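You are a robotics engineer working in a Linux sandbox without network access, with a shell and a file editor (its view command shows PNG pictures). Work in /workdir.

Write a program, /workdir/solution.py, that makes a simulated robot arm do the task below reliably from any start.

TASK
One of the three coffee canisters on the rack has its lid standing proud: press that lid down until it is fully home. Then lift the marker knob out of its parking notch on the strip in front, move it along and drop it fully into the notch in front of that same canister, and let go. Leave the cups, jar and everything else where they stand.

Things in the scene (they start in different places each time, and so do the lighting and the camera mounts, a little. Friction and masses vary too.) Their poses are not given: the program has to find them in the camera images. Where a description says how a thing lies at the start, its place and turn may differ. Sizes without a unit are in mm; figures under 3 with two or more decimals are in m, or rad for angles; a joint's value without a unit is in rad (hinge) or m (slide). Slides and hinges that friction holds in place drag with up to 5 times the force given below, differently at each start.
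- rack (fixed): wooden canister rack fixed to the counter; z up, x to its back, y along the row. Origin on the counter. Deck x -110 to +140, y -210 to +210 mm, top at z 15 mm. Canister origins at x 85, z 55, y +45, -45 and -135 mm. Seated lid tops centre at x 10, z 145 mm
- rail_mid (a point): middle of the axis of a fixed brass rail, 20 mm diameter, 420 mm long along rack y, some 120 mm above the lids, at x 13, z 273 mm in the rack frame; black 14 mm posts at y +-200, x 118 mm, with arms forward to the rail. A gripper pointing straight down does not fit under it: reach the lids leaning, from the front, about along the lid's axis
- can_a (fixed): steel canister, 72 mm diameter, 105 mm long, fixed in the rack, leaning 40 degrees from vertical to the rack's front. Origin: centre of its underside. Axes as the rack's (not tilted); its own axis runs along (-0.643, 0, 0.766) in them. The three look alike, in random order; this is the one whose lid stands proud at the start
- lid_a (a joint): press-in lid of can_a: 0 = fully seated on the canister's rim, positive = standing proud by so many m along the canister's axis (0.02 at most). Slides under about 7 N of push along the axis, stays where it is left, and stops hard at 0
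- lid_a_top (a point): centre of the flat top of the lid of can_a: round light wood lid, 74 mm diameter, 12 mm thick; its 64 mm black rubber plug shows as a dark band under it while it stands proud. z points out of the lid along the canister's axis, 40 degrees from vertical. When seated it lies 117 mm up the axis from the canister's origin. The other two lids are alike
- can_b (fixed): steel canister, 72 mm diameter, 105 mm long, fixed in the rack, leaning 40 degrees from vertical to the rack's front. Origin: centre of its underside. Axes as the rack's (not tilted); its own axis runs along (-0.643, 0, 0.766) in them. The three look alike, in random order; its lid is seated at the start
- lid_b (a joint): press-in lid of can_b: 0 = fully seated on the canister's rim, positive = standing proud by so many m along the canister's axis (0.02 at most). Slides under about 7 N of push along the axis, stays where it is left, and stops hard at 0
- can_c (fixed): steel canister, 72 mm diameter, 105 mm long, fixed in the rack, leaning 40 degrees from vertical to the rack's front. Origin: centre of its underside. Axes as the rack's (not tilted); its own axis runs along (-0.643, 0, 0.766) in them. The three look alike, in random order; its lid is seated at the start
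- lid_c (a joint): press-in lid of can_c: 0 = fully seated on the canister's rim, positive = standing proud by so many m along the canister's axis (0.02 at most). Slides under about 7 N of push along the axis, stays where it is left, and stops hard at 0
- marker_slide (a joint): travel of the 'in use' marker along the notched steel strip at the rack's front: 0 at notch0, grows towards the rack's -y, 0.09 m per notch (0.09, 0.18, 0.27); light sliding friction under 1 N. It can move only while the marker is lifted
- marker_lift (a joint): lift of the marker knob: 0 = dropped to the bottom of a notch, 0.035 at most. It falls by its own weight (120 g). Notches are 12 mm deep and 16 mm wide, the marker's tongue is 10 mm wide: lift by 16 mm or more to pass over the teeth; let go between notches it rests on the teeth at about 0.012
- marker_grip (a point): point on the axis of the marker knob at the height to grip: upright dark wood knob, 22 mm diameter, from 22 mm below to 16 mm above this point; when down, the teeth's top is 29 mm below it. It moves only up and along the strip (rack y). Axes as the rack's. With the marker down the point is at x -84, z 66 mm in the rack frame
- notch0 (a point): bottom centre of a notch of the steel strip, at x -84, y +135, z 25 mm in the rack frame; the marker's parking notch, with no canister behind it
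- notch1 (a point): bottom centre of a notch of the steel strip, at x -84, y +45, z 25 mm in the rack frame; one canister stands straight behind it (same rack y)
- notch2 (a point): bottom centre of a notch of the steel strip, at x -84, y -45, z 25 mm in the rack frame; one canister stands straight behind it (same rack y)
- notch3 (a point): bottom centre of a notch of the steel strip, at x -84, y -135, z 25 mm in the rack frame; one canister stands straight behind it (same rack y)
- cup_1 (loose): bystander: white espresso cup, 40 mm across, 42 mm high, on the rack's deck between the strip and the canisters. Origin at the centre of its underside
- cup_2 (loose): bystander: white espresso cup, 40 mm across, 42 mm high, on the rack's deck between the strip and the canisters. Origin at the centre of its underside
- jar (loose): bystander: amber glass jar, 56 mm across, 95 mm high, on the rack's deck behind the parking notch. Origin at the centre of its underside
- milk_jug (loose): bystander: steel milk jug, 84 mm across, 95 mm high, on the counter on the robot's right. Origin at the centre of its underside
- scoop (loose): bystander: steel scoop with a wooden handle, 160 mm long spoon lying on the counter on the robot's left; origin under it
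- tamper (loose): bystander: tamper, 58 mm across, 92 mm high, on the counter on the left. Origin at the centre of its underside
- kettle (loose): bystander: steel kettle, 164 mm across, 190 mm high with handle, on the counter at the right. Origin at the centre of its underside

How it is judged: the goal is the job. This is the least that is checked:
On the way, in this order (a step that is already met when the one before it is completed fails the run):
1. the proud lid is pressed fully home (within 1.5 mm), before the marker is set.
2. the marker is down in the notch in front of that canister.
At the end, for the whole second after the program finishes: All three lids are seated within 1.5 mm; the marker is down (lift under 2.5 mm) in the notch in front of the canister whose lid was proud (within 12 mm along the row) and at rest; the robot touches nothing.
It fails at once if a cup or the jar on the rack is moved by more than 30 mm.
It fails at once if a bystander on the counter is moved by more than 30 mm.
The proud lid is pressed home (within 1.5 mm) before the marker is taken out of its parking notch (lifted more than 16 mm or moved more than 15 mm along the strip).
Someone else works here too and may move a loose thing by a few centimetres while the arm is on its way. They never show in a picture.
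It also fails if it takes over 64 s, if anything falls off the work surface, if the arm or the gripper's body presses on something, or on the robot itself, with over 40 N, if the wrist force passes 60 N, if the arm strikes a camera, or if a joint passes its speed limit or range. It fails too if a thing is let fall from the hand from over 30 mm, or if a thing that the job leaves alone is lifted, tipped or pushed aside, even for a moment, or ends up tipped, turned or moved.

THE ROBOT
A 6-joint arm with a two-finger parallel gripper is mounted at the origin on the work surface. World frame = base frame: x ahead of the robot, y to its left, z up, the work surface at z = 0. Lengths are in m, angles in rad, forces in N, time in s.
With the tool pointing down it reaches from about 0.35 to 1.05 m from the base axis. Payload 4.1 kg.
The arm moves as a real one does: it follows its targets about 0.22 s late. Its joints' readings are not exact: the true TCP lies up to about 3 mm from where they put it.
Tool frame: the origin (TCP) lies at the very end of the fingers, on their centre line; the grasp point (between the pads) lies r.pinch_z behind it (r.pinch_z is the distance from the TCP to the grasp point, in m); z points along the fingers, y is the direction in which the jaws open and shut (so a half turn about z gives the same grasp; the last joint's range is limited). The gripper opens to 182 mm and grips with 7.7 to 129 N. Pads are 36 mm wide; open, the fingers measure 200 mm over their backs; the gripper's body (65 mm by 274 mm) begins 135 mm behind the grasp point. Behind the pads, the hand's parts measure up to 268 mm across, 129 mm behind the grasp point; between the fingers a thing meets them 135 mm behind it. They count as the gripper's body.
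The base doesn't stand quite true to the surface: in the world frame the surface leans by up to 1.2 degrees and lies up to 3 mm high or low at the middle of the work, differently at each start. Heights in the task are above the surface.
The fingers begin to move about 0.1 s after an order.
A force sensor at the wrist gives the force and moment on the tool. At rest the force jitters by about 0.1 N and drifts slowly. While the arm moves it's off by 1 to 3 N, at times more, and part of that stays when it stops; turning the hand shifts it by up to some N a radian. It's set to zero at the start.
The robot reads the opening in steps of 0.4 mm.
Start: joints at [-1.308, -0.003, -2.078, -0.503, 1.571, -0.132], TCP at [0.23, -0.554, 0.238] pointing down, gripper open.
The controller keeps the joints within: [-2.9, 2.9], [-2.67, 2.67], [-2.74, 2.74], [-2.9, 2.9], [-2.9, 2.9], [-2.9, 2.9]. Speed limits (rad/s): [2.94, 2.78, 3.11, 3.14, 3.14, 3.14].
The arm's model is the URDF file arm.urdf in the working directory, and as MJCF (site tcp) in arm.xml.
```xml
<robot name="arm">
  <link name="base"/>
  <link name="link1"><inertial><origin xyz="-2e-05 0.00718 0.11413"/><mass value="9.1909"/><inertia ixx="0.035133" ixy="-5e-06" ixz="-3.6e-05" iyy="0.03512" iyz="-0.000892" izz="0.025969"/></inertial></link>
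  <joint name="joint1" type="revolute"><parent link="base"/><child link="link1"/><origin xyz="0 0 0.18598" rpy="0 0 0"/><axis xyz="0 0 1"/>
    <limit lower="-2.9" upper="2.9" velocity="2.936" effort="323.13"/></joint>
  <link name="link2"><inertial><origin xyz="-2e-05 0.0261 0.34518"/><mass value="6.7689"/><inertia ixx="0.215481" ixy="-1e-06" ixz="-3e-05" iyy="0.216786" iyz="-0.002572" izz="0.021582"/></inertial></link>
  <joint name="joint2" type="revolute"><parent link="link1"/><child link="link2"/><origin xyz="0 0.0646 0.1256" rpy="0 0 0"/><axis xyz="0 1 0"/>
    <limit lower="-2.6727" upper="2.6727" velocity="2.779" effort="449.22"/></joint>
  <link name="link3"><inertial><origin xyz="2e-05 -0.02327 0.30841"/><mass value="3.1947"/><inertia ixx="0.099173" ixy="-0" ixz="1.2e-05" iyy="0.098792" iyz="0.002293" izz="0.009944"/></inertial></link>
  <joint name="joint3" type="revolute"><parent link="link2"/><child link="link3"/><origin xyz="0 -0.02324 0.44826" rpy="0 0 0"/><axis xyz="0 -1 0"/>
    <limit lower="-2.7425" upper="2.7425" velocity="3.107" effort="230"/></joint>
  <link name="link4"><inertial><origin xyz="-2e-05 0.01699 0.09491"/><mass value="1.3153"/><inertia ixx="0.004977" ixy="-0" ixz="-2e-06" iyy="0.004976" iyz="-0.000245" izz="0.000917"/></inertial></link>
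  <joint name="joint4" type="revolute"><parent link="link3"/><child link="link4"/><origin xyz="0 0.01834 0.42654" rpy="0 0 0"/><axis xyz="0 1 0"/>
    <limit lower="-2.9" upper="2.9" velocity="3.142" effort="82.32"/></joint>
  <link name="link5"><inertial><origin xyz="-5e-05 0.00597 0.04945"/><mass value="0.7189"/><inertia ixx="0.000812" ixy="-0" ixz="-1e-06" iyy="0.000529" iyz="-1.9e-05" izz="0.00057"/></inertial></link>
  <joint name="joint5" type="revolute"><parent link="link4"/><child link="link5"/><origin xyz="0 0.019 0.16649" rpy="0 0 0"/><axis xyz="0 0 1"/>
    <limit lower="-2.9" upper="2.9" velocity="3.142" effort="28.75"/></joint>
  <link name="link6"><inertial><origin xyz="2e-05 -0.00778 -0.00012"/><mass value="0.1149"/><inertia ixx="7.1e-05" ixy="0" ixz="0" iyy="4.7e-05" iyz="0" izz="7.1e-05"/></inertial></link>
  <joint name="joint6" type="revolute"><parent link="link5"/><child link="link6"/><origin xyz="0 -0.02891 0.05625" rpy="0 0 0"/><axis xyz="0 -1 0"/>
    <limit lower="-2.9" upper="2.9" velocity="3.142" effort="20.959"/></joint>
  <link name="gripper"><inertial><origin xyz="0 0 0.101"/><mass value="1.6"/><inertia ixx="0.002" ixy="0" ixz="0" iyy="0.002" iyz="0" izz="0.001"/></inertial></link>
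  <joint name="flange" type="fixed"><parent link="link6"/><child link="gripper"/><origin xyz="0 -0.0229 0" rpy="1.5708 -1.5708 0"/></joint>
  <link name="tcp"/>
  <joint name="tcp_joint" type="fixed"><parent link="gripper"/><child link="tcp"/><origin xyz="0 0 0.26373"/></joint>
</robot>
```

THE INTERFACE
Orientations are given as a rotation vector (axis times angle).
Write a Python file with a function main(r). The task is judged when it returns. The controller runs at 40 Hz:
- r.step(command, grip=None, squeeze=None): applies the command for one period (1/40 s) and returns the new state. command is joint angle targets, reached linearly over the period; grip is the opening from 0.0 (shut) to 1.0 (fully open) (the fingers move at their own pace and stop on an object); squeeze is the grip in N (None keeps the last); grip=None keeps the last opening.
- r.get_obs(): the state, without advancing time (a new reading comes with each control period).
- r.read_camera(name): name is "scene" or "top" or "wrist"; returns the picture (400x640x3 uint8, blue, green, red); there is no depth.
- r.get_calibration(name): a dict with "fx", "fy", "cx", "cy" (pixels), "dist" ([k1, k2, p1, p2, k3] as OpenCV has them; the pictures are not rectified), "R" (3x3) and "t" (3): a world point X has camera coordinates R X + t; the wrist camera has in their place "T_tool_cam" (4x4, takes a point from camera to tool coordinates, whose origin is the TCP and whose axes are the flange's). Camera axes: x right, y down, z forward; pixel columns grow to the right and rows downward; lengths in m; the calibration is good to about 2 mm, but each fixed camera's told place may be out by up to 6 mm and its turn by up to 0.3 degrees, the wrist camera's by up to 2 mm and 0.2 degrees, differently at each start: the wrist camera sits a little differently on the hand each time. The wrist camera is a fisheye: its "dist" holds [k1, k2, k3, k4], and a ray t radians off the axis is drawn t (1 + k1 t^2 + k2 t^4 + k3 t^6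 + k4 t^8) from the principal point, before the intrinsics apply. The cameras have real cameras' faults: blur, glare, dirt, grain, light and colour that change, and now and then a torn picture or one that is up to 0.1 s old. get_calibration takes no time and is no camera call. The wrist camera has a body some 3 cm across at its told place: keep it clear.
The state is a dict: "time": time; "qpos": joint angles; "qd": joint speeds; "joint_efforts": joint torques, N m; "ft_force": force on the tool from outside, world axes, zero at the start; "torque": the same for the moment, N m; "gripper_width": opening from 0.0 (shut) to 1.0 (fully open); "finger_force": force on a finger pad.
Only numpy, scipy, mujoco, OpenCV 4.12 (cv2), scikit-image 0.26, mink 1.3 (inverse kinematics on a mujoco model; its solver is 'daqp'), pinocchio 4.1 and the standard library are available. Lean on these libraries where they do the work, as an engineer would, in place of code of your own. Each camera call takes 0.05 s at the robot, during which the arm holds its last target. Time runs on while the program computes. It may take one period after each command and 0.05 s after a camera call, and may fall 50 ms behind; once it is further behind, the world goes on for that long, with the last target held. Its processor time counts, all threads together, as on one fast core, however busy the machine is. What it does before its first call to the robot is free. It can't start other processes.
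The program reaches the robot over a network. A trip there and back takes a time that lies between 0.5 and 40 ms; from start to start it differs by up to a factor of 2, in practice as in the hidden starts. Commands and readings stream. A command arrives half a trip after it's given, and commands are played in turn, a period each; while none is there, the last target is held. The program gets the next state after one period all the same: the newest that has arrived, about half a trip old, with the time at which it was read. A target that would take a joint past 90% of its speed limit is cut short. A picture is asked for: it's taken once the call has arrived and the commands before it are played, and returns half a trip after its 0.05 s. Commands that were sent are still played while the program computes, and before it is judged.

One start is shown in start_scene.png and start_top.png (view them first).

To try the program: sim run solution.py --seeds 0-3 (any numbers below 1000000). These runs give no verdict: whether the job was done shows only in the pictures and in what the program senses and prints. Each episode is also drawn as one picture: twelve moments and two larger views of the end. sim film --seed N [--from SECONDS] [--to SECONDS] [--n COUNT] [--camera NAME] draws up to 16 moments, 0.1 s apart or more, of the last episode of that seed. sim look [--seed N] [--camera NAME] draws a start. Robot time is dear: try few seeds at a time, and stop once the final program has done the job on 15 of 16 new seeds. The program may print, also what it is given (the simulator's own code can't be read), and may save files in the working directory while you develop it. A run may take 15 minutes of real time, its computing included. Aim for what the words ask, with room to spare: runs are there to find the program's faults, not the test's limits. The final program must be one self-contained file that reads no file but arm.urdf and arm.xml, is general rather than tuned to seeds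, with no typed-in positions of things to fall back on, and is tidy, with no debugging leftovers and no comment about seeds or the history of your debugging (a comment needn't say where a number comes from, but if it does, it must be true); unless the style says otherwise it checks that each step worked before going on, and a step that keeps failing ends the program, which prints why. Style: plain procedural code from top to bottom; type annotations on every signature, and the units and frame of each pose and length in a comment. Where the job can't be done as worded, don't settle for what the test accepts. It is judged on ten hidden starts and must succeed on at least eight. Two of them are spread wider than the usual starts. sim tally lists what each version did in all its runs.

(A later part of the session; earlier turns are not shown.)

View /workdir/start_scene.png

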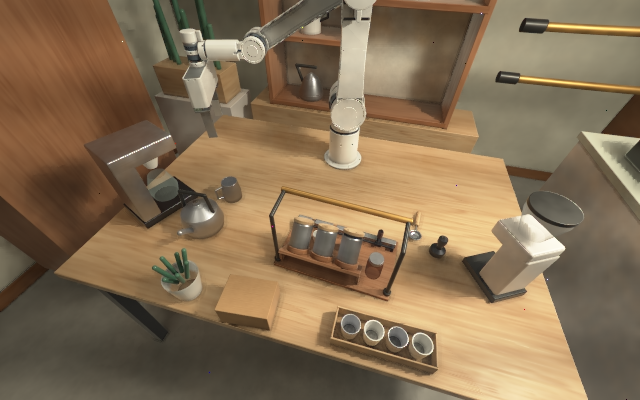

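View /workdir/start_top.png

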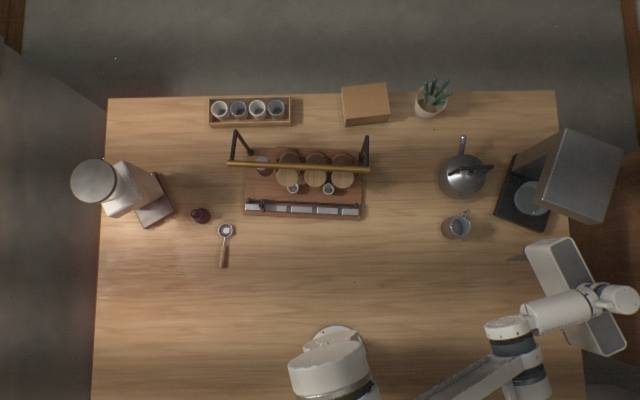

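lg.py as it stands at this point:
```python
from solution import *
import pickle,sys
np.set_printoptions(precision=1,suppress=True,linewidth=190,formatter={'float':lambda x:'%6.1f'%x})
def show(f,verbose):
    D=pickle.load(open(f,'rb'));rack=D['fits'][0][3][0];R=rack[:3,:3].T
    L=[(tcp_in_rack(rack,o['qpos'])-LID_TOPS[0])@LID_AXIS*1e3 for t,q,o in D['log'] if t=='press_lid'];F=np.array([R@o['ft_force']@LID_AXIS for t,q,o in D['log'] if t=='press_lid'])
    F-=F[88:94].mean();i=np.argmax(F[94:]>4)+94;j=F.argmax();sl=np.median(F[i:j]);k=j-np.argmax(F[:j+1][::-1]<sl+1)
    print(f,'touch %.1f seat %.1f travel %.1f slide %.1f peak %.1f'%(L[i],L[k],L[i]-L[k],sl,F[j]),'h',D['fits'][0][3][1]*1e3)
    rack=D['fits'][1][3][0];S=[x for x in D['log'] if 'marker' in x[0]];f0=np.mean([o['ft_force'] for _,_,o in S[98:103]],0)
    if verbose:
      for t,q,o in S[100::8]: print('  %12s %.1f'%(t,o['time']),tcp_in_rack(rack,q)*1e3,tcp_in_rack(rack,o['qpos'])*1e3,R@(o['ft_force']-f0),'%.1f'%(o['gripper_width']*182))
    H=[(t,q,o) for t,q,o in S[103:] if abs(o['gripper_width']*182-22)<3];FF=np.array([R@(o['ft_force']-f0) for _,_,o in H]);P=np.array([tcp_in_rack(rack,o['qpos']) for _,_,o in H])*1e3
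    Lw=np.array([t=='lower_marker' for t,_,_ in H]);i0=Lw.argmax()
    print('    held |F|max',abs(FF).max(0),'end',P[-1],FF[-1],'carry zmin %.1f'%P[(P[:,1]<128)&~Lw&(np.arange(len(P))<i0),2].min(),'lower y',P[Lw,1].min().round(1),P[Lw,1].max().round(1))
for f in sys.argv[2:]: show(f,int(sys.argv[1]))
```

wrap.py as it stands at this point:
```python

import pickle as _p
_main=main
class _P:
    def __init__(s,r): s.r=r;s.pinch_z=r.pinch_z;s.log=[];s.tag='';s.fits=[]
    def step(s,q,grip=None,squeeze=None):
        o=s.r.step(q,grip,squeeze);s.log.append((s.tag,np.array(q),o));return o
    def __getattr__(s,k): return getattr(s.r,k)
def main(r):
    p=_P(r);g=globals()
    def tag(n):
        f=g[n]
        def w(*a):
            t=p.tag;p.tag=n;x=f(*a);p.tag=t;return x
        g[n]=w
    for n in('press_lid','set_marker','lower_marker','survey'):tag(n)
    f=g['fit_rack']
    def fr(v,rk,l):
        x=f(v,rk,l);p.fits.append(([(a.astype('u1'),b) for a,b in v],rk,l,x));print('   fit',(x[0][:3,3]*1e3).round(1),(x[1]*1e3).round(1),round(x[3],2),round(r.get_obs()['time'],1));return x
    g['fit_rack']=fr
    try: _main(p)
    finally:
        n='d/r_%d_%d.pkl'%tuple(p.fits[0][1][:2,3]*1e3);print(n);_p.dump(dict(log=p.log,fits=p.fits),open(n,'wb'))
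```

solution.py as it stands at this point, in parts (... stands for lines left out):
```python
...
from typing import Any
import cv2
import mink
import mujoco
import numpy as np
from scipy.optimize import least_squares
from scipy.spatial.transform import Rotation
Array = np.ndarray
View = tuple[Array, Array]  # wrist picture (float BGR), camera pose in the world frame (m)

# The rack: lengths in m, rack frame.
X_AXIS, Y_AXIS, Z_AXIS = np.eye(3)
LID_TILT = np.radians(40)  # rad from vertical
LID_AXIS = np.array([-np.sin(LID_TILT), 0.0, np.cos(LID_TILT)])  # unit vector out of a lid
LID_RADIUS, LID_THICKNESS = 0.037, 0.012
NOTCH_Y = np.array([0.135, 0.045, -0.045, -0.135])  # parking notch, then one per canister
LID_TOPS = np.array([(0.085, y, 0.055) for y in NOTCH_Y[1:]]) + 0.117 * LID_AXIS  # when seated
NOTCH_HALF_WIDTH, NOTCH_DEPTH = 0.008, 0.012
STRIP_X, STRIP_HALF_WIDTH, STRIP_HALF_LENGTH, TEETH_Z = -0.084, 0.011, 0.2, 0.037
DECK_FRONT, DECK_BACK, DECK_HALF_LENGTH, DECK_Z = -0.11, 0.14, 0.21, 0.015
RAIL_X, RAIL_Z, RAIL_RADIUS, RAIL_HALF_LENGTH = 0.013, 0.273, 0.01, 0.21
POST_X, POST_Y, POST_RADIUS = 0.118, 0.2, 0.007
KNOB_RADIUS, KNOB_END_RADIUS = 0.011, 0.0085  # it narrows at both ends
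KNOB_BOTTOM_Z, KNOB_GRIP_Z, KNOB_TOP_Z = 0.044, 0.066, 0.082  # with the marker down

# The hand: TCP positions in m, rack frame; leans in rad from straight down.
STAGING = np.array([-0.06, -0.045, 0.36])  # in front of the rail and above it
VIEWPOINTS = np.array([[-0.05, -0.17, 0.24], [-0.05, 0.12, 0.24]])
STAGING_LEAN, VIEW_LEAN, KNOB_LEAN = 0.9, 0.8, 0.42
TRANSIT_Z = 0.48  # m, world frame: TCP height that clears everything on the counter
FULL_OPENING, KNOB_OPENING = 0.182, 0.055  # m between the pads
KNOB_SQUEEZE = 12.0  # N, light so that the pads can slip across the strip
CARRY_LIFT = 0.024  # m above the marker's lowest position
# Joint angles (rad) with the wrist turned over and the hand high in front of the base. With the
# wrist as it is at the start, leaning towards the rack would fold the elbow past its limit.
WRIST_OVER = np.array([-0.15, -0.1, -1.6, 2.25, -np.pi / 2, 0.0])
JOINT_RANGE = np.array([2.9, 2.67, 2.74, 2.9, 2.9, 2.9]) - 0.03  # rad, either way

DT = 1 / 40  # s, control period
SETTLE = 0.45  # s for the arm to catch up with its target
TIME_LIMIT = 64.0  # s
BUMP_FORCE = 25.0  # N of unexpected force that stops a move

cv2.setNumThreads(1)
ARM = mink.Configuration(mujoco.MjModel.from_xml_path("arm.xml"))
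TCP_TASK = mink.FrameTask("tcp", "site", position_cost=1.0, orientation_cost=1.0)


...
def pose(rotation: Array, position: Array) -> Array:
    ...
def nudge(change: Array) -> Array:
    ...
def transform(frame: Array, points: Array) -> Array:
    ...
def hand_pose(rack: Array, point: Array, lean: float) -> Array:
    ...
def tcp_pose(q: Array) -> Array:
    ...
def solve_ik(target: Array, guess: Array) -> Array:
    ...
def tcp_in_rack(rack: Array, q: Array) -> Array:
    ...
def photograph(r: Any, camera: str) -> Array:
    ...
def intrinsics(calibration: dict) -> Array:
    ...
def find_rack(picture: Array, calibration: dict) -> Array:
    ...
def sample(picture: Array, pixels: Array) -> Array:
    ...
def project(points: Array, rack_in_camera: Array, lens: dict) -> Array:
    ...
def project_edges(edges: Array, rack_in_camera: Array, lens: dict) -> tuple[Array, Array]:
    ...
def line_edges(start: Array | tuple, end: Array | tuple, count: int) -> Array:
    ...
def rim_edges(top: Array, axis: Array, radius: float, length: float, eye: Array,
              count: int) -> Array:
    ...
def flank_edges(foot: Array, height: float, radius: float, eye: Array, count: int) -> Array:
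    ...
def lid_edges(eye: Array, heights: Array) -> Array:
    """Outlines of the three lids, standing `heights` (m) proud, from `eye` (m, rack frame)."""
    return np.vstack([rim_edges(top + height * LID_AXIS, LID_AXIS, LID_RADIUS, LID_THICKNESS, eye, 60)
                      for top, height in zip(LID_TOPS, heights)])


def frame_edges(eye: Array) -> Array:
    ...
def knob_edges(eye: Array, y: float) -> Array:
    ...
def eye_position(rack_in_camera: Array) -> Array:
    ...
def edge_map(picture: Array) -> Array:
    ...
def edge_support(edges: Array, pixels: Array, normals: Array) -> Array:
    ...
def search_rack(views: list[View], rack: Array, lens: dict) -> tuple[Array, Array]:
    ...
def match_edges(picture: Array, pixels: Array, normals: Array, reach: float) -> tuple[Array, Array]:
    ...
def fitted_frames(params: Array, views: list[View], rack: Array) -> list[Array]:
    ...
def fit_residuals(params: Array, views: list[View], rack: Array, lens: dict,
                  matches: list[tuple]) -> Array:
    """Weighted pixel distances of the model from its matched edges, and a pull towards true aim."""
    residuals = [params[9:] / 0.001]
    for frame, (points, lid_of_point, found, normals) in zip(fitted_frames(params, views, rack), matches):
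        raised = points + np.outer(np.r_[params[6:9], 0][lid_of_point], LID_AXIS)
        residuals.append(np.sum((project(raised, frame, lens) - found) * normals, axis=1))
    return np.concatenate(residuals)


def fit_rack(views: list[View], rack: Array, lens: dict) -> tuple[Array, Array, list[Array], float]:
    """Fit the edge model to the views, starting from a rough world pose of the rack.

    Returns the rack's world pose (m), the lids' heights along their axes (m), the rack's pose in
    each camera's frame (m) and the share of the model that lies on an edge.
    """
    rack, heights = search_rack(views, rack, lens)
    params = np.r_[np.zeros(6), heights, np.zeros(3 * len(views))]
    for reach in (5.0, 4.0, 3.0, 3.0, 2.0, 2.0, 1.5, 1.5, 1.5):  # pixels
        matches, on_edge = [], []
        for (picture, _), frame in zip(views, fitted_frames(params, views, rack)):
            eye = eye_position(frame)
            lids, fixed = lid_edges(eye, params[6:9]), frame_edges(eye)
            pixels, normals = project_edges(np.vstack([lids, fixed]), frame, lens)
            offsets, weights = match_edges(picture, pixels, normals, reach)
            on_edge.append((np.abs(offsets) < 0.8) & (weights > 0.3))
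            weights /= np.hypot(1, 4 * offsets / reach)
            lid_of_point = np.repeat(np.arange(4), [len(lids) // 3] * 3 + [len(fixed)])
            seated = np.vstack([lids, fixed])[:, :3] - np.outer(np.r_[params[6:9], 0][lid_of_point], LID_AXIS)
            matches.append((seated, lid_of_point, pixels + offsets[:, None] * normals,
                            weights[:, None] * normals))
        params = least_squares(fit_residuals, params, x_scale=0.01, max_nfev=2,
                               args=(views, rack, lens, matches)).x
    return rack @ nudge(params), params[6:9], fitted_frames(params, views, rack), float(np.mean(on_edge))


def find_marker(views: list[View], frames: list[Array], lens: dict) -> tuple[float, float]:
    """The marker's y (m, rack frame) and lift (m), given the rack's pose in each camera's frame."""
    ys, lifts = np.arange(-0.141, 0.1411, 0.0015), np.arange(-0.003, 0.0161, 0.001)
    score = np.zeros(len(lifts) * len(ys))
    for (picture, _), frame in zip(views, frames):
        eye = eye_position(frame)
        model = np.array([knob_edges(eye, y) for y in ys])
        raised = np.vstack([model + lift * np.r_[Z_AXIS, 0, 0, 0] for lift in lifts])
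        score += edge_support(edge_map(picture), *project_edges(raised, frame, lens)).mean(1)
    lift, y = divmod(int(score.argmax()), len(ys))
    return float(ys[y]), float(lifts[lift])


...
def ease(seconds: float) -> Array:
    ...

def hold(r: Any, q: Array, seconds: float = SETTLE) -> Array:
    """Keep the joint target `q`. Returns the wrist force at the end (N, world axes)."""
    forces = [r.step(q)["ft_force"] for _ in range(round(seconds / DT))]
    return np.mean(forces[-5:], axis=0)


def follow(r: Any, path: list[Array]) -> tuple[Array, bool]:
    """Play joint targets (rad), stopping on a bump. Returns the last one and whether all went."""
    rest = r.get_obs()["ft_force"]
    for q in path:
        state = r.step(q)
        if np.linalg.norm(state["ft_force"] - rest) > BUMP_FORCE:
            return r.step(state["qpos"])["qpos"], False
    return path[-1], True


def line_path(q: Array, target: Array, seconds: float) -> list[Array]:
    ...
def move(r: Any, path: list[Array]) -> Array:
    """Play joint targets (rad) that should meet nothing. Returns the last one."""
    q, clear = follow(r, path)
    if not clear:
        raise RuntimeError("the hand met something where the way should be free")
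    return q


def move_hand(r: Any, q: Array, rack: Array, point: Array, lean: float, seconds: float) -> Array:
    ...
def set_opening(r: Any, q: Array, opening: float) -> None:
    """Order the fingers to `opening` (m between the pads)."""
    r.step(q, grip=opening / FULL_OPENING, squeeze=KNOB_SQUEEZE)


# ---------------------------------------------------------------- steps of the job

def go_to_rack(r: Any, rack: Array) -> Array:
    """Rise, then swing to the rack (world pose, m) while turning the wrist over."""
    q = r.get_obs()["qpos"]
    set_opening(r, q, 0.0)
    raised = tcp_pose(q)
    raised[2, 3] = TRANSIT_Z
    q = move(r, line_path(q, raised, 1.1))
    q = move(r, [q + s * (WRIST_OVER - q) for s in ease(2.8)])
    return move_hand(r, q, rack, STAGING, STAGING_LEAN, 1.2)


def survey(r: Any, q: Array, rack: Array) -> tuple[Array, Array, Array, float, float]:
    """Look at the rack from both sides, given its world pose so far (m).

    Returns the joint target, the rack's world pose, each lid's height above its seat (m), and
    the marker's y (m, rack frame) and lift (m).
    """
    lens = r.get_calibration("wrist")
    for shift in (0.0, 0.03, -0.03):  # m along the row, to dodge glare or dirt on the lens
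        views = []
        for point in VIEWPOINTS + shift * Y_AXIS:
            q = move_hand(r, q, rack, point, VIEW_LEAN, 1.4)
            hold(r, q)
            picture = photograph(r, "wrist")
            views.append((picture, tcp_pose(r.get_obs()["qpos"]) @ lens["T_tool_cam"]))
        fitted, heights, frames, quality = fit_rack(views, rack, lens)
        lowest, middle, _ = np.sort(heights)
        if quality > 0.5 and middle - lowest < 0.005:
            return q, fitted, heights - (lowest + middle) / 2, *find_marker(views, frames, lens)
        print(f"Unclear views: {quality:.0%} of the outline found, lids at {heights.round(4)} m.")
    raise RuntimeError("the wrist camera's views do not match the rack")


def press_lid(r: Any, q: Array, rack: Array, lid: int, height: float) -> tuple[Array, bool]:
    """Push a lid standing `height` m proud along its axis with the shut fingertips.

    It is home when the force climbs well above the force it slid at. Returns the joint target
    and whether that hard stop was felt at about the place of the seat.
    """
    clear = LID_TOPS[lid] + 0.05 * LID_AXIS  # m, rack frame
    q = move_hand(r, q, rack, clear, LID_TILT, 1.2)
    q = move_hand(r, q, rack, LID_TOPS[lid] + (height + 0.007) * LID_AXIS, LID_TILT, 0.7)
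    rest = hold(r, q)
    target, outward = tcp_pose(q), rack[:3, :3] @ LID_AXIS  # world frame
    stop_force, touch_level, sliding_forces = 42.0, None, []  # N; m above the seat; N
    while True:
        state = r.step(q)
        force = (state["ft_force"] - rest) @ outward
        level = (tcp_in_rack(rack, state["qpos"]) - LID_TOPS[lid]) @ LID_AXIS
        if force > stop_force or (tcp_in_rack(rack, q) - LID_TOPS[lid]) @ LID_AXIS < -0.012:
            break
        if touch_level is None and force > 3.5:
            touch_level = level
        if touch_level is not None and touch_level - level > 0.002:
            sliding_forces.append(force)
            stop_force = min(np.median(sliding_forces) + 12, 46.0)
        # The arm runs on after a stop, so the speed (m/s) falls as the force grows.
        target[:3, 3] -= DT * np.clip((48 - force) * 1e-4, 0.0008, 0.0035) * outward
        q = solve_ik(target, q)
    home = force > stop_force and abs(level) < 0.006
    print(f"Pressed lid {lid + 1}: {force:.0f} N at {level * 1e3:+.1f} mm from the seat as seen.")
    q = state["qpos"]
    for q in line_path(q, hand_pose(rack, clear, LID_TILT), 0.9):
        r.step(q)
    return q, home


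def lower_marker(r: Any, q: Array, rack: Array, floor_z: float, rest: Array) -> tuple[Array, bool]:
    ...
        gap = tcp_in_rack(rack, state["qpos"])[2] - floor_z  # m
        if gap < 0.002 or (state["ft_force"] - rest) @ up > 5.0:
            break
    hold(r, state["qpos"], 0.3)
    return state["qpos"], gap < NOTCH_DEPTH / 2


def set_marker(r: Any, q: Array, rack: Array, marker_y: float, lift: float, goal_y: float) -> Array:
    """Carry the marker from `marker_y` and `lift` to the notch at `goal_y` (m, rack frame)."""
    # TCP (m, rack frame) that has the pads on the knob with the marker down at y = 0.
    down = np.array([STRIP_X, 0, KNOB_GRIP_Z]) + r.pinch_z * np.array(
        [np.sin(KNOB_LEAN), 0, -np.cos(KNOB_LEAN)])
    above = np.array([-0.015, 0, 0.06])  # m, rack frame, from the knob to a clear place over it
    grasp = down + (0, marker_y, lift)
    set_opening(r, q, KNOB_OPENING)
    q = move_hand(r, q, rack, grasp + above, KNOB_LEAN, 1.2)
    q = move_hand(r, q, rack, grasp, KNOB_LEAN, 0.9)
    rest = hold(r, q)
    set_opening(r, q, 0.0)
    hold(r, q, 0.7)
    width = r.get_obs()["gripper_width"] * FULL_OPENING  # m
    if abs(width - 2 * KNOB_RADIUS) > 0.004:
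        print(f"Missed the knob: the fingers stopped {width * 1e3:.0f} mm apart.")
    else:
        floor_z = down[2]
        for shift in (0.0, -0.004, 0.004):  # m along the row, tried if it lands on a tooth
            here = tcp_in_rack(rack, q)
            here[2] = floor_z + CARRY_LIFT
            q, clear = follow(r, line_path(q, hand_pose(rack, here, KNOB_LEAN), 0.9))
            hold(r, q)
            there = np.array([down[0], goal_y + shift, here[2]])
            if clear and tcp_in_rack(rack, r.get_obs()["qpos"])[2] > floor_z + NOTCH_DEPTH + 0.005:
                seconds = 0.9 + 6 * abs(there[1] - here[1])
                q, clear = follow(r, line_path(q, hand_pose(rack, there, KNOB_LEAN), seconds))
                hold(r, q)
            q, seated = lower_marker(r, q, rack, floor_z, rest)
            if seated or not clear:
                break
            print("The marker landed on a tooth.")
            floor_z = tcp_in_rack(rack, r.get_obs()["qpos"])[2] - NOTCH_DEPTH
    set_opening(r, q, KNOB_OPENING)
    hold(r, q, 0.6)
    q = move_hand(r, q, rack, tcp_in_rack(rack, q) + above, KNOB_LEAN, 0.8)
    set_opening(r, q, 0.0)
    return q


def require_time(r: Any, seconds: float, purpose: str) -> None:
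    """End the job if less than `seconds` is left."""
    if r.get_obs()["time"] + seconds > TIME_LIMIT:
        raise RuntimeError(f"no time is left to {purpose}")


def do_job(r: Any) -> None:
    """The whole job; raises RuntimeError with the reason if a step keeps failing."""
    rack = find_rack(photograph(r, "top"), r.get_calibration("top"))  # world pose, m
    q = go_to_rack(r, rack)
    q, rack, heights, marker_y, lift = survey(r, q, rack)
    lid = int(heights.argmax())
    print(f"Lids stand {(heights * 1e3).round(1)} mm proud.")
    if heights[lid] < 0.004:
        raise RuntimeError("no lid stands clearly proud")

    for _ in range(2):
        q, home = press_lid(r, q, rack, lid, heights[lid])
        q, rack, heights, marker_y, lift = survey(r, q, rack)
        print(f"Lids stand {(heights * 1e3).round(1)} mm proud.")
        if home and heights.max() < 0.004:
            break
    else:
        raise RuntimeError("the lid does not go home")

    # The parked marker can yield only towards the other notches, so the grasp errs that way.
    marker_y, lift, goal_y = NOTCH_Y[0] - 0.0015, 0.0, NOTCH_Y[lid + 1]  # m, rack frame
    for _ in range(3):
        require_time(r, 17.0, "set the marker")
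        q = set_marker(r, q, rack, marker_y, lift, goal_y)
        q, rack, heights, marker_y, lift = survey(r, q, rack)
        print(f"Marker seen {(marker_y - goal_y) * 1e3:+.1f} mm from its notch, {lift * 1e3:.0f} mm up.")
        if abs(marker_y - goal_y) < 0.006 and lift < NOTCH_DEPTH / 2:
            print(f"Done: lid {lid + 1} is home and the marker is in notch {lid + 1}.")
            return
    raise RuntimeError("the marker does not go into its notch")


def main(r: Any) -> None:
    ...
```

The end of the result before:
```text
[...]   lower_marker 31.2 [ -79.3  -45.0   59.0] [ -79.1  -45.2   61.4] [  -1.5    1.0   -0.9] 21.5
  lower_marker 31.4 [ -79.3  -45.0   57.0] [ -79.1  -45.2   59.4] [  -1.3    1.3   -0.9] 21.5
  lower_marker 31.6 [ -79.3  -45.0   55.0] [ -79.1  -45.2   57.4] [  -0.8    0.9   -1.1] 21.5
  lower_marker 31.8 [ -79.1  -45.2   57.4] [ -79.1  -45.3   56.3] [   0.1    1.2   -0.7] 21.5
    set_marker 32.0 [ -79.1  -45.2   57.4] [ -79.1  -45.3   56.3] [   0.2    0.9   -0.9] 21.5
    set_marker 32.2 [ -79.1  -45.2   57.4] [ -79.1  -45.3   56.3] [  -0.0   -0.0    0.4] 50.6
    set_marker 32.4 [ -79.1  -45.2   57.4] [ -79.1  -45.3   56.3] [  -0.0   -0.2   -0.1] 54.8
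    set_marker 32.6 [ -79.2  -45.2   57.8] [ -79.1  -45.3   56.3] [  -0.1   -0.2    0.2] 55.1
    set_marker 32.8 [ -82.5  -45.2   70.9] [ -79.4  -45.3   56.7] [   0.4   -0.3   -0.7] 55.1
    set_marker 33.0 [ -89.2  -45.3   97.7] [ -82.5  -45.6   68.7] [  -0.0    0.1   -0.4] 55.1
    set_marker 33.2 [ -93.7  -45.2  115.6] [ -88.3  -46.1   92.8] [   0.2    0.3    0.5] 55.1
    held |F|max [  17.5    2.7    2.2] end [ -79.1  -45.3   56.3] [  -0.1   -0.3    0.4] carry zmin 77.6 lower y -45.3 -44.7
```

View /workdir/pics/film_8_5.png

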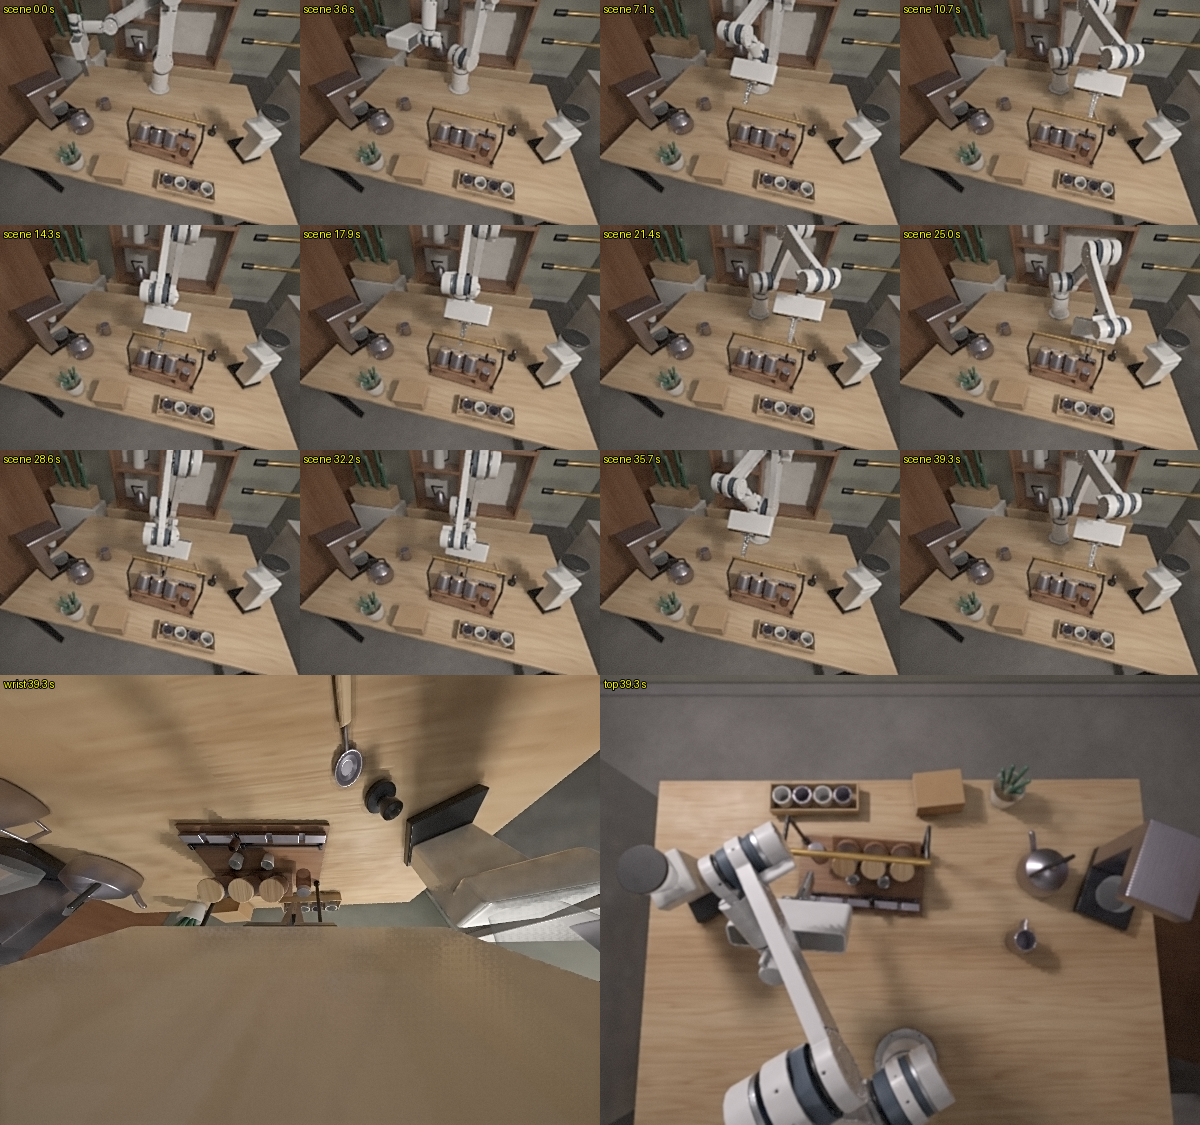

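```bash
cd /workdir; cat > tune.py <<'E'
import solution as S
from solution import *
import pickle,itertools,multiprocessing as mp
np.set_printoptions(precision=1,suppress=True,linewidth=190)
C=[]
for f,k,t in [('d/r_512_138.pkl',0,10.6),('d/r_592_-37.pkl',0,8.2),('d/r_592_142.pkl',1,10.6)]:
    for i,(v,rk,l,x) in enumerate(pickle.load(open(f,'rb'))['fits']): C.append(([(a.astype('f4'),b) for a,b in v],rk,l,np.eye(3)[k]*t*(i==0)))
for f,k,t in [('d/e_568_74.pkl',1,9.45),('d/e_548_-121.pkl',2,12.4)]:
    D=pickle.load(open(f,'rb'));V=[(np.median(i,0).astype('f4'),tcp_pose(q)@D['cal']['T_tool_cam']) for i,q in D['views']]
    C+=[(V[:2],D['rack'],D['cal'],np.eye(3)[k]*t),(V[2:4],D['rack'],D['cal'],np.zeros(3))]
def ev(p):
    R,a,L=p
    S.lid_edges=lambda eye,hs:np.vstack([rim_edges(top+(h-a)*LID_AXIS,LID_AXIS,R,L,eye,60) for top,h in zip(LID_TOPS,hs)])
    o=[fit_rack(v,rk,l) for v,rk,l,t in C];E=np.array([x[1]*1e3-c[3] for x,c in zip(o,C)]);m=E.mean();E-=E.mean(1,keepdims=True)
    return p,'mean %.1f rms %.2f max %.1f q %.3f'%(m,E.std(),abs(E).max(),np.mean([x[3] for x in o])),E.mean(0)
if __name__=='__main__':
  for x in mp.Pool(4).imap(ev,itertools.product((.0362,.0366,.037),(.001,),(.0,.005,.008,.010,.012))):print(*x)
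E
OMP_NUM_THREADS=1 python3 tune.py
```

```text
(0.0362, 0.001, 0.0) mean 1.8 rms 0.82 max 2.9 q 0.882 [ 0.4  0.1 -0.5]
(0.0362, 0.001, 0.005) mean 2.1 rms 1.30 max 2.8 q 0.874 [ 1.1  0.2 -1.3]
(0.0362, 0.001, 0.008) mean 2.2 rms 0.40 max 0.8 q 0.875 [ 0.1  0.3 -0.4]
(0.0362, 0.001, 0.01) mean 2.8 rms 0.28 max 0.6 q 0.868 [-0.3  0.1  0.2]
(0.0362, 0.001, 0.012) mean 3.4 rms 0.57 max 1.1 q 0.858 [-0.5 -0.2  0.7]
(0.0366, 0.001, 0.0) mean 1.5 rms 1.33 max 3.4 q 0.883 [ 0.9  0.2 -1.1]
(0.0366, 0.001, 0.005) mean 1.3 rms 0.82 max 1.6 q 0.867 [ 0.6  0.4 -1. ]
(0.0366, 0.001, 0.008) mean 2.0 rms 0.23 max 0.5 q 0.869 [-0.2  0.1  0. ]
(0.0366, 0.001, 0.01) mean 2.6 rms 0.48 max 1.0 q 0.858 [-0.4 -0.2  0.6]
(0.0366, 0.001, 0.012) mean 2.6 rms 0.81 max 1.5 q 0.832 [-0.5 -0.4  0.9]
(0.037, 0.001, 0.0) mean 1.0 rms 1.55 max 3.3 q 0.872 [ 1.2  0.2 -1.4]
(0.037, 0.001, 0.005) mean 0.7 rms 0.45 max 0.9 q 0.865 [ 0.2  0.3 -0.5]
(0.037, 0.001, 0.008) mean 1.8 rms 0.39 max 0.8 q 0.852 [-0.3 -0.1  0.4]
(0.037, 0.001, 0.01) mean 1.9 rms 0.74 max 1.4 q 0.825 [-0.5 -0.4  0.9]
(0.037, 0.001, 0.012) mean 1.4 rms 0.90 max 2.4 q 0.804 [-0.5 -0.4  0.9]
```

```bash
cd /workdir; python3 - <<'E'
s=open('solution.py').read()
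s=s.replace('''    return np.vstack([rim_edges(top + height * LID_AXIS, LID_AXIS, LID_RADIUS, LID_THICKNESS, eye, 60)
                      for top, height in zip(LID_TOPS, heights)])''','''    rims = LID_TOPS + np.outer(heights - BEVEL, LID_AXIS)
    return np.vstack([rim_edges(rim, LID_AXIS, LID_RADIUS, LID_THICKNESS - 2 * BEVEL, eye, 60)
                      for rim in rims])''')
s=s.replace("LID_RADIUS, LID_THICKNESS = 0.037, 0.012","LID_RADIUS, LID_THICKNESS = 0.0366, 0.012  # the radius as it shows in pictures\nBEVEL = 0.002  # rounding of the wooden edges")
open('solution.py','w').write(s)
E
cat > tune2.py <<'E'
from tune import *
R=[]
for v,rk,l,t in C:
    rack,h,fr,g=fit_rack(v,rk,l);row=[]
    for (im,_),f in zip(v,fr):
        e=eye_position(f);M=frame_edges(e);uv,n=project_edges(M,f,l);o,w=match_edges(im,uv,n,2.)
        # offset in mm along outward model direction
        d=np.where((abs(M[:,4])>.9)[:,None],X_AXIS,Y_AXIS);s=((project(M[:,:3]+1e-3*d,f,l)-uv)*n).sum(1);mm=o/s
        t=mm[30:160].reshape(5,26);row.append(np.r_[np.median(mm[:30]),np.median(t[:,:8]),np.median(t[:,8:16]),np.c_[np.median(t[:,16:21],1),np.median(t[:,21:],1)].ravel(),np.median(mm[160:175]),np.median(mm[175:183]),np.median(mm[183:191]),np.median(mm[191:206]),np.median(mm[206:214]),np.median(mm[214:])])
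    R.append(row);print(h*1e3,Rotation.from_matrix(rack[:3,:3]).as_rotvec(degrees=True))
print('front,tf,tb,10 teeth y,deckL,postL2,deckR,postR2');print(np.median(R,0))
E
OMP_NUM_THREADS=1 python3 tune2.py
```

```text
[12.8  2.8  2.6] [-0.2  1.2 10.4]
[1.7 2.2 2.4] [-0.1  1.2 10.4]
[1.4 2.  2.3] [-0.1  1.2 10.4]
[11.2  3.3  3. ] [-0.5  1.1 -9.5]
[2.7 2.7 2.6] [-0.6  1.  -9.6]
[2.3 2.3 2.4] [-0.6  1.  -9.5]
[ 4.3 15.1  4.2] [ 0.9  1.1 -5. ]
[3.9 4.1 3.9] [ 0.9  0.9 -5. ]
[4.2 4.5 4.4] [ 1.   1.1 -4.9]
[ 2.5 12.1  2.6] [ 0.8  0.2 -9.3]
[3.2 3.2 2.6] [ 0.8  0.4 -9.3]
[ 2.6  3.1 15.1] [-0.1 -0.8  1.8]
[2.6 3.2 3.5] [-0.1 -0.8  1.8]
front,tf,tb,10 teeth y,deckL,postL2,deckR,postR2
[[ 0.4 -0.4 -0.1  0.   0.6 -0.3  0.  -0.4  0.   0.  -0.7 -0.3  0.   0.   0.2  1.3 -0.4 -1.1  0.1]
 [ 0.4 -0.4 -0.1  0.5  0.7  0.   0.4  0.5  0.4  0.9 -0.3  1.3 -0.3 -0.2 -0.2  0.8 -0.3  0.  -0.4]]
```

```bash
cd /workdir; python3 - <<'E'
s=open('solution.py').read()
s=s.replace('''    """Weighted pixel distances of the model from its matched edges, and a pull towards true aim."""
    residuals = [params[9:] / 0.001]''','''    """Weighted pixel distances of the model from its matched edges.

    Two more terms keep the cameras' aim errors small and the two lowest lids on their seats.
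    """
    residuals = [params[9:] / 0.001, [np.sort(params[6:9])[:2].mean() / 0.0002]]''')
open('solution.py','w').write(s)
E
cat > tune3.py <<'E'
from tune import *
import dev
for v,rk,l,t in C:
    rack,h,fr,g=fit_rack(v,rk,l);r0=dev.fit_rack(v,rk,l)[0];P=np.array([(-.084,.135,.066),(-.084,-.135,.066),LID_TOPS[1]])
    print(h*1e3,t,round(g,2),Rotation.from_matrix(rack[:3,:3]).as_rotvec(degrees=True),((transform(np.linalg.inv(r0)@rack,P)-P)*1e3).ravel(),np.array(find_marker(v,fr,l))*1e3)
E
OMP_NUM_THREADS=1 python3 tune3.py
```

```text
[10.8  0.1 -0. ] [10.6  0.   0. ] 0.9 [-0.1  0.6 10.4] [-0.5  0.   0.2 -0.7  0.   0.2 -1.7 -0.   1.5] [135.  -3.]
[-0.2  0.3  1. ] [0. 0. 0.] 0.88 [-0.1  0.9 10.4] [-0.5  0.1  0.2 -0.7  0.1  0.4 -1.5  0.1  1.4] [136.5  -3. ]
[-0.2  0.2  1.1] [0. 0. 0.] 0.87 [-0.1  0.7 10.4] [-0.4 -0.1  0.  -0.3 -0.1 -0.3 -1.2 -0.1  0.9] [43.5 -2. ]
[ 8.8  0.2 -0.1] [8.2 0.  0. ] 0.88 [-0.7  0.4 -9.6] [-0.2  0.2  0.3 -0.8  0.2  1.5 -0.7  0.4  1.2] [135.   0.]
[ 0.3  0.  -0. ] [0. 0. 0.] 0.87 [-0.6  0.3 -9.6] [-0.2  0.3  0.3 -0.6  0.3  1.2 -0.7  0.4  1.1] [135.  -2.]
[0.2 0.  0. ] [0. 0. 0.] 0.85 [-0.6  0.3 -9.5] [-0.2  0.4  0.3 -0.7  0.4  1.4 -0.6  0.5  1.2] [43.5 -1. ]
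[-0.  11.7  0.1] [ 0.  10.6  0. ] 0.83 [ 0.9  0.1 -5. ] [-0.7  0.2  0.4 -1.   0.2  1.1 -2.1  0.4  2.2] [133.5  -1. ]
[ 0.1  0.9 -0. ] [0. 0. 0.] 0.84 [ 0.9 -0.2 -4.9] [-0.7  0.1  0.4 -0.7  0.1  0.5 -2.1  0.1  2. ] [133.5   0. ]
[0.  0.6 0. ] [0. 0. 0.] 0.84 [ 0.9 -0.2 -4.9] [-0.7  0.1  0.2 -0.8  0.1  0.5 -2.3  0.1  2.2] [-43.5  -1. ]
[ 0. 10.  0.] [0.  9.4 0. ] 0.86 [ 0.8 -0.4 -9.3] [-0.6 -0.   0.5 -0.6 -0.   0.5 -1.3 -0.   1.3] [135.   0.]
[ 0.8  0.3 -0.3] [0. 0. 0.] 0.85 [ 0.7 -0.3 -9.3] [-0.5  0.2  0.1 -0.9  0.2  1.  -1.7  0.4  1.8] [135.   0.]
[-0.2  0.2 12.9] [ 0.   0.  12.4] 0.87 [-0.1 -1.4  1.8] [-0.7  0.   0.2 -0.9  0.   0.4 -2.1  0.   1.9] [135.  -2.]
[-0.1  0.2  0.7] [0. 0. 0.] 0.88 [-0.1 -1.6  1.8] [-0.7  0.   0.3 -0.9  0.   0.6 -2.2  0.   2. ] [135.  -1.]
```

```bash
cd /workdir; python3 - <<'E'
s=open('solution.py').read()
def rep(a,b):
    global s
    assert s.count(a)==1,a
    s=s.replace(a,b)
rep('''def follow(r: Any, path: list[Array]) -> tuple[Array, bool]:
    """Play joint targets (rad), stopping on a bump. Returns the last one and whether all went."""''','''def follow(r: Any, path: list[Array], watched: Array) -> tuple[Array, bool]:
    """Play joint targets (rad), stopping on a bump along the `watched` directions (world axes).

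    Returns the last target and whether the whole path was played.
    """''')
rep('''np.linalg.norm(state["ft_force"] - rest) > BUMP_FORCE:
            return r.step(state["qpos"])["qpos"], False''','''np.linalg.norm(watched @ (state["ft_force"] - rest)) > BUMP_FORCE:
            r.step(state["qpos"])
            return state["qpos"], False''')
rep("q, clear = follow(r, path)","q, clear = follow(r, path, np.eye(3))")
rep("BUMP_FORCE = 25.0","BUMP_FORCE = 20.0")
rep("CARRY_LIFT = 0.024","CARRY_LIFT = 0.027")
rep("KNOB_BOTTOM_Z, KNOB_GRIP_Z, KNOB_TOP_Z = 0.044, 0.066, 0.082","KNOB_BOTTOM_Z, KNOB_GRIP_Z, KNOB_TOP_Z = 0.044, 0.068, 0.082")
rep('''            lids, fixed = lid_edges(eye, params[6:9]), frame_edges(eye)
            pixels, normals = project_edges(np.vstack([lids, fixed]), frame, lens)
''','''            lids, fixed = lid_edges(eye, params[6:9]), frame_edges(eye)
            model = np.vstack([lids, fixed])
            pixels, normals = project_edges(model, frame, lens)
''')
rep('''            lid_of_point = np.repeat(np.arange(4), [len(lids) // 3] * 3 + [len(fixed)])
            seated = np.vstack([lids, fixed])[:, :3] - np.outer(np.r_[params[6:9], 0][lid_of_point], LID_AXIS)
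            matches.append((seated, lid_of_point, pixels + offsets[:, None] * normals,
                            weights[:, None] * normals))
''','''            on_lid = np.vstack([np.repeat(np.eye(3), len(lids) // 3, axis=0), np.zeros((len(fixed), 3))])
            seated = model[:, :3] - np.outer(on_lid @ params[6:9], LID_AXIS)
            found = pixels + offsets[:, None] * normals
            matches.append((seated, on_lid, found, weights[:, None] * normals))
''')
rep('''    for frame, (points, lid_of_point, found, normals) in zip(fitted_frames(params, views, rack), matches):
        raised = points + np.outer(np.r_[params[6:9], 0][lid_of_point], LID_AXIS)
''','''    for frame, (seated, on_lid, found, normals) in zip(fitted_frames(params, views, rack), matches):
        raised = seated + np.outer(on_lid @ params[6:9], LID_AXIS)
''')
rep('''    Two more terms keep''','''    Per view, `matches` holds the model points with the lids seated (m, rack frame), the lid each
    belongs to (one-hot rows), the pixels they were matched to, and the weighted edge normals.
    Two more terms keep''')
rep("return float(ys[y]), float(lifts[lift])","return float(ys[y]), max(float(lifts[lift]), 0.0)")
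rep('''        views = []
        for point''','''        require_time(r, 5.5, "look at the rack")
        views = []
        for point''')
rep('''        if quality > 0.5 and middle - lowest < 0.005:
            return q, fitted, heights - (lowest + middle) / 2, *find_marker''','''        if quality > 0.6 and middle - lowest < 0.004:
            return q, fitted, heights, *find_marker''')
rep("(height + 0.007) * LID_AXIS","(height + 0.009) * LID_AXIS")
rep("@ LID_AXIS < -0.012:","@ LID_AXIS < -0.014:")
rep("abs(level) < 0.006","abs(level) < 0.008")
rep("home and heights.max() < 0.004","home and heights[lid] < 0.0025")
a=s.index("def set_marker");b=s.index("def require_time");c=s.index("def do_job")
rt=s[b:c]
s=s[:a]+'''def carry_marker(r: Any, q: Array, rack: Array, goal: Array, rest: Array) -> Array:
    """Lift the held marker, take it along and lower it until the TCP is at `goal` (m, rack frame).

    `rest` is the wrist force without contact (N, world axes). Returns the joint target.
    """
    floor_z = goal[2]  # m, rack frame: TCP height with the marker at the bottom of a notch
    along, up = rack[:3, 1], rack[:3, 2]  # world frame
    for shift in (0.0, -0.004, 0.004):  # m along the row, tried in turn if it lands on a tooth
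        here = np.r_[tcp_in_rack(rack, q)[:2], floor_z + CARRY_LIFT]  # m, rack frame
        there = np.array([goal[0], goal[1] + shift, here[2]])
        q, clear = follow(r, line_path(q, hand_pose(rack, here, KNOB_LEAN), 1.0), up[None])
        hold(r, q)
        clear = clear and tcp_in_rack(rack, r.get_obs()["qpos"])[2] > floor_z + 0.017
        if clear:
            seconds = 1.0 + 7 * abs(there[1] - here[1])
            q, clear = follow(r, line_path(q, hand_pose(rack, there, KNOB_LEAN), seconds), along[None])
            hold(r, q)
        q, seated = lower_marker(r, q, rack, floor_z, rest)
        if not clear:
            print("The marker stuck on the way and was set down.")
        if seated or not clear:
            break
        print("The marker landed on a tooth.")
        floor_z = tcp_in_rack(rack, r.get_obs()["qpos"])[2] - NOTCH_DEPTH
    return q


def set_marker(r: Any, q: Array, rack: Array, marker_y: float, lift: float, goal_y: float) -> Array:
    """Take the marker from `marker_y` and `lift` to the notch at `goal_y` (m, rack frame)."""
    # TCP (m, rack frame) that has the pads on the knob with the marker down at y = 0.
    fingers = np.array([np.sin(KNOB_LEAN), 0, -np.cos(KNOB_LEAN)])
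    down = np.array([STRIP_X, 0, KNOB_GRIP_Z]) + r.pinch_z * fingers
    above = np.array([-0.015, 0, 0.06])  # m, rack frame, from the knob to a clear place over it
    grasp = down + (0, marker_y, lift)
    set_opening(r, q, KNOB_OPENING)
    q = move_hand(r, q, rack, grasp + above, KNOB_LEAN, 1.2)
    # The joints stick when they reverse. Arriving from just below does that before the knob is held.
    q = move_hand(r, q, rack, grasp - 0.005 * Z_AXIS, KNOB_LEAN, 1.0)
    q = move_hand(r, q, rack, grasp, KNOB_LEAN, 0.2)
    rest = hold(r, q, 0.9)
    set_opening(r, q, 0.0)
    hold(r, q, 0.6)
    width = r.get_obs()["gripper_width"] * FULL_OPENING  # m
    if abs(width - 2 * KNOB_RADIUS) < 0.004:
        q = carry_marker(r, q, rack, down + goal_y * Y_AXIS, rest)
    else:
        print(f"Missed the knob: the fingers stopped {width * 1e3:.0f} mm apart.")
    set_opening(r, q, KNOB_OPENING)
    hold(r, q, 0.5)
    q = move_hand(r, q, rack, tcp_in_rack(rack, q) + above, KNOB_LEAN, 0.8)
    hold(r, q, 0.2)
    set_opening(r, q, 0.0)
    return q


'''+s[c:]
rep("def go_to_rack",rt+"def go_to_rack")
rep('require_time(r, 17.0,','require_time(r, 14.0,')
open('solution.py','w').write(s)
E
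cat > tune3.py <<'E'
from tune import *
rng=np.random.default_rng(0)
for v,rk,l,t in C[::2]:
    rack,h,fr,g=fit_rack(v,rk,l);o=[]
    flat=nudge(np.r_[rack[:2,3],0,0,0,np.arctan2(rack[1,0],rack[0,0])])
    for d in [(.025,.03,0,0,0,.05),(-.025,-.03,0,0,0,.05),(0,0,.008,0,0,-.06),(.01,.02,-.008,0,0,0),(0,.09,0,0,0,0),(.06,0,0,0,0,0)]:
        r2,h2,_,g2=fit_rack(v,flat@nudge(np.array(d)),l);o.append('%.1f/%.1f/%.2f'%(np.linalg.norm(r2[:3,3]-rack[:3,3])*1e3,abs(h2-h).max()*1e3,g2))
    print(o,(flat[:2,3]-rk[:2,3])*1e3)
E
OMP_NUM_THREADS=1 python3 tune3.py
sed -i 's/S\[98:103\]/S[126:131]/; s/S\[103:\]/S[131:]/; s/S\[100::8\]/S[88::8]/' lg.py; sed -i "s/'lower_marker','survey'/'lower_marker','survey'/" wrap.py
mkdir -p old; mv d/r_* old/; sed -i 's#d/r_#old/r_#g' tune.py
cat solution.py wrap.py > dev.py; sim run dev.py --seeds 11,21,39; python3 lg.py 0 d/r_*
```

```text
['0.1/0.0/0.91', '0.1/0.0/0.90', '0.0/0.0/0.91', '0.0/0.1/0.90', '90.2/7.6/0.65', '32.8/10.0/0.47'] [  7.6 -12.2]
['0.0/0.1/0.87', '0.1/0.1/0.87', '0.1/0.4/0.87', '0.0/0.0/0.87', '90.3/13.5/0.66', '34.3/20.6/0.50'] [0.2 0.3]
['0.1/0.4/0.87', '0.1/0.4/0.86', '0.1/0.1/0.87', '0.1/0.4/0.88', '90.1/26.8/0.69', '30.8/14.4/0.48'] [-0.3 -0.2]
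['0.0/0.1/0.84', '0.0/0.1/0.83', '1.1/0.6/0.81', '0.2/0.2/0.83', '88.1/16.4/0.61', '36.9/6.1/0.51'] [-0.9  1.7]
['0.1/0.6/0.84', '0.1/0.6/0.83', '1.0/0.5/0.82', '0.0/0.7/0.84', '88.3/33.9/0.63', '36.7/2.9/0.50'] [ 0.5 -0. ]
['0.1/0.0/0.85', '0.0/0.1/0.86', '0.0/0.0/0.85', '0.0/0.0/0.85', '88.5/27.6/0.64', '36.6/11.0/0.50'] [-4.4 -1.5]
['0.1/0.2/0.89', '0.1/0.2/0.89', '0.0/0.0/0.88', '0.1/0.3/0.89', '89.8/32.7/0.67', '36.3/17.7/0.51'] [5.5 5.3]
seed 11: ran (43.36 s, 1.61 s of it while the program computed)
  peaks (forces smoothed over 0.04 s; joint_speed as a share of its limit): {'wrist_N': 32.45, 'joint_speed': 0.66}
  printed:
       fit [ 609.9 -105.4   -1.9] [ 0.5 -0.4  9.7] 0.86 10.2
    Lids stand [ 0.5 -0.4  9.7] mm proud.
    Pressed lid 3: 25 N at +0.5 mm from the seat as seen.
       fit [ 610.4 -105.5   -1.7] [ 0.9 -0.   0.1] 0.88 23.8
    Lids stand [ 0.9 -0.   0.1] mm proud.
       fit [ 610.3 -105.4   -1.7] [ 0.8 -0.   0.1] 0.9 41.9
    Marker seen +0.0 mm from its notch, 0 mm up.
    Done: lid 3 is home and the marker is in notch 3.
    d/r_596_-109.pkl
seed 21: ran (43.63 s, 1.57 s of it while the program computed)
  peaks (forces smoothed over 0.04 s; joint_speed as a share of its limit): {'wrist_N': 35.25, 'joint_speed': 0.66}
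  printed:
       fit [ 498.  -103.4    0.7] [-0.2  0.3 10.4] 0.84 10.2
    Lids stand [-0.2  0.3 10.4] mm proud.
    Pressed lid 3: 25 N at +0.3 mm from the seat as seen.
       fit [ 498.  -103.4    0.8] [ 0.8  0.3 -0.3] 0.82 24.0
    Lids stand [ 0.8  0.3 -0.3] mm proud.
       fit [ 497.9 -103.5    0.7] [ 0.4  1.  -0.4] 0.82 42.2
    Marker seen -1.5 mm from its notch, 0 mm up.
    Done: lid 3 is home and the marker is in notch 3.
    d/r_504_-105.pkl
seed 39: ran (44.28 s, 1.67 s of it while the program computed)
  peaks (forces smoothed over 0.04 s; joint_speed as a share of its limit): {'wrist_N': 31.3, 'joint_speed': 0.66}
  printed:
       fit [ 5.431e+02  5.580e+01 -5.000e-01] [ 0.4 14.9 -0.4] 0.83 10.2
    Lids stand [ 0.4 14.9 -0.4] mm proud.
    Pressed lid 2: 24 N at +1.9 mm from the seat as seen.
       fit [543.5  55.8  -0. ] [-0.2  0.4  0.2] 0.83 24.9
    Lids stand [-0.2  0.4  0.2] mm proud.
       fit [5.434e+02 5.580e+01 2.000e-01] [-0.1  0.   0. ] 0.85 42.8
    Marker seen +0.0 mm from its notch, 0 mm up.
    Done: lid 2 is home and the marker is in notch 2.
    d/r_540_54.pkl
seed 11 drawn, picture: /workdir/pics/film_11_11.png
seed 21 drawn, picture: /workdir/pics/film_11_21.png
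seed 39 drawn, picture: /workdir/pics/film_11_39.png
3 run
d/r_504_-105.pkl touch 10.3 seat 0.5 travel 9.7 slide 11.5 peak 35.5 h [  -0.2    0.3   10.4]
    held |F|max [  22.2    4.0    2.3] end [ -78.7 -136.2   58.2] [   2.0    1.0   -0.7] carry zmin 84.6 lower y -136.1 -134.6
d/r_540_54.pkl touch 15.5 seat 2.0 travel 13.5 slide 11.6 peak 31.6 h [   0.4   14.9   -0.4]
    held |F|max [  23.1    2.0    2.3] end [ -78.8  -45.8   59.0] [   2.3    0.8   -1.7] carry zmin 87.3 lower y -45.8 -45.4
d/r_596_-109.pkl touch 10.1 seat 0.7 travel 9.3 slide 11.4 peak 32.6 h [   0.5   -0.4    9.7]
    held |F|max [  14.6    2.1    1.6] end [ -78.7 -134.8   58.3] [   1.5    1.6   -0.6] carry zmin 84.4 lower y -135.1 -134.1
```

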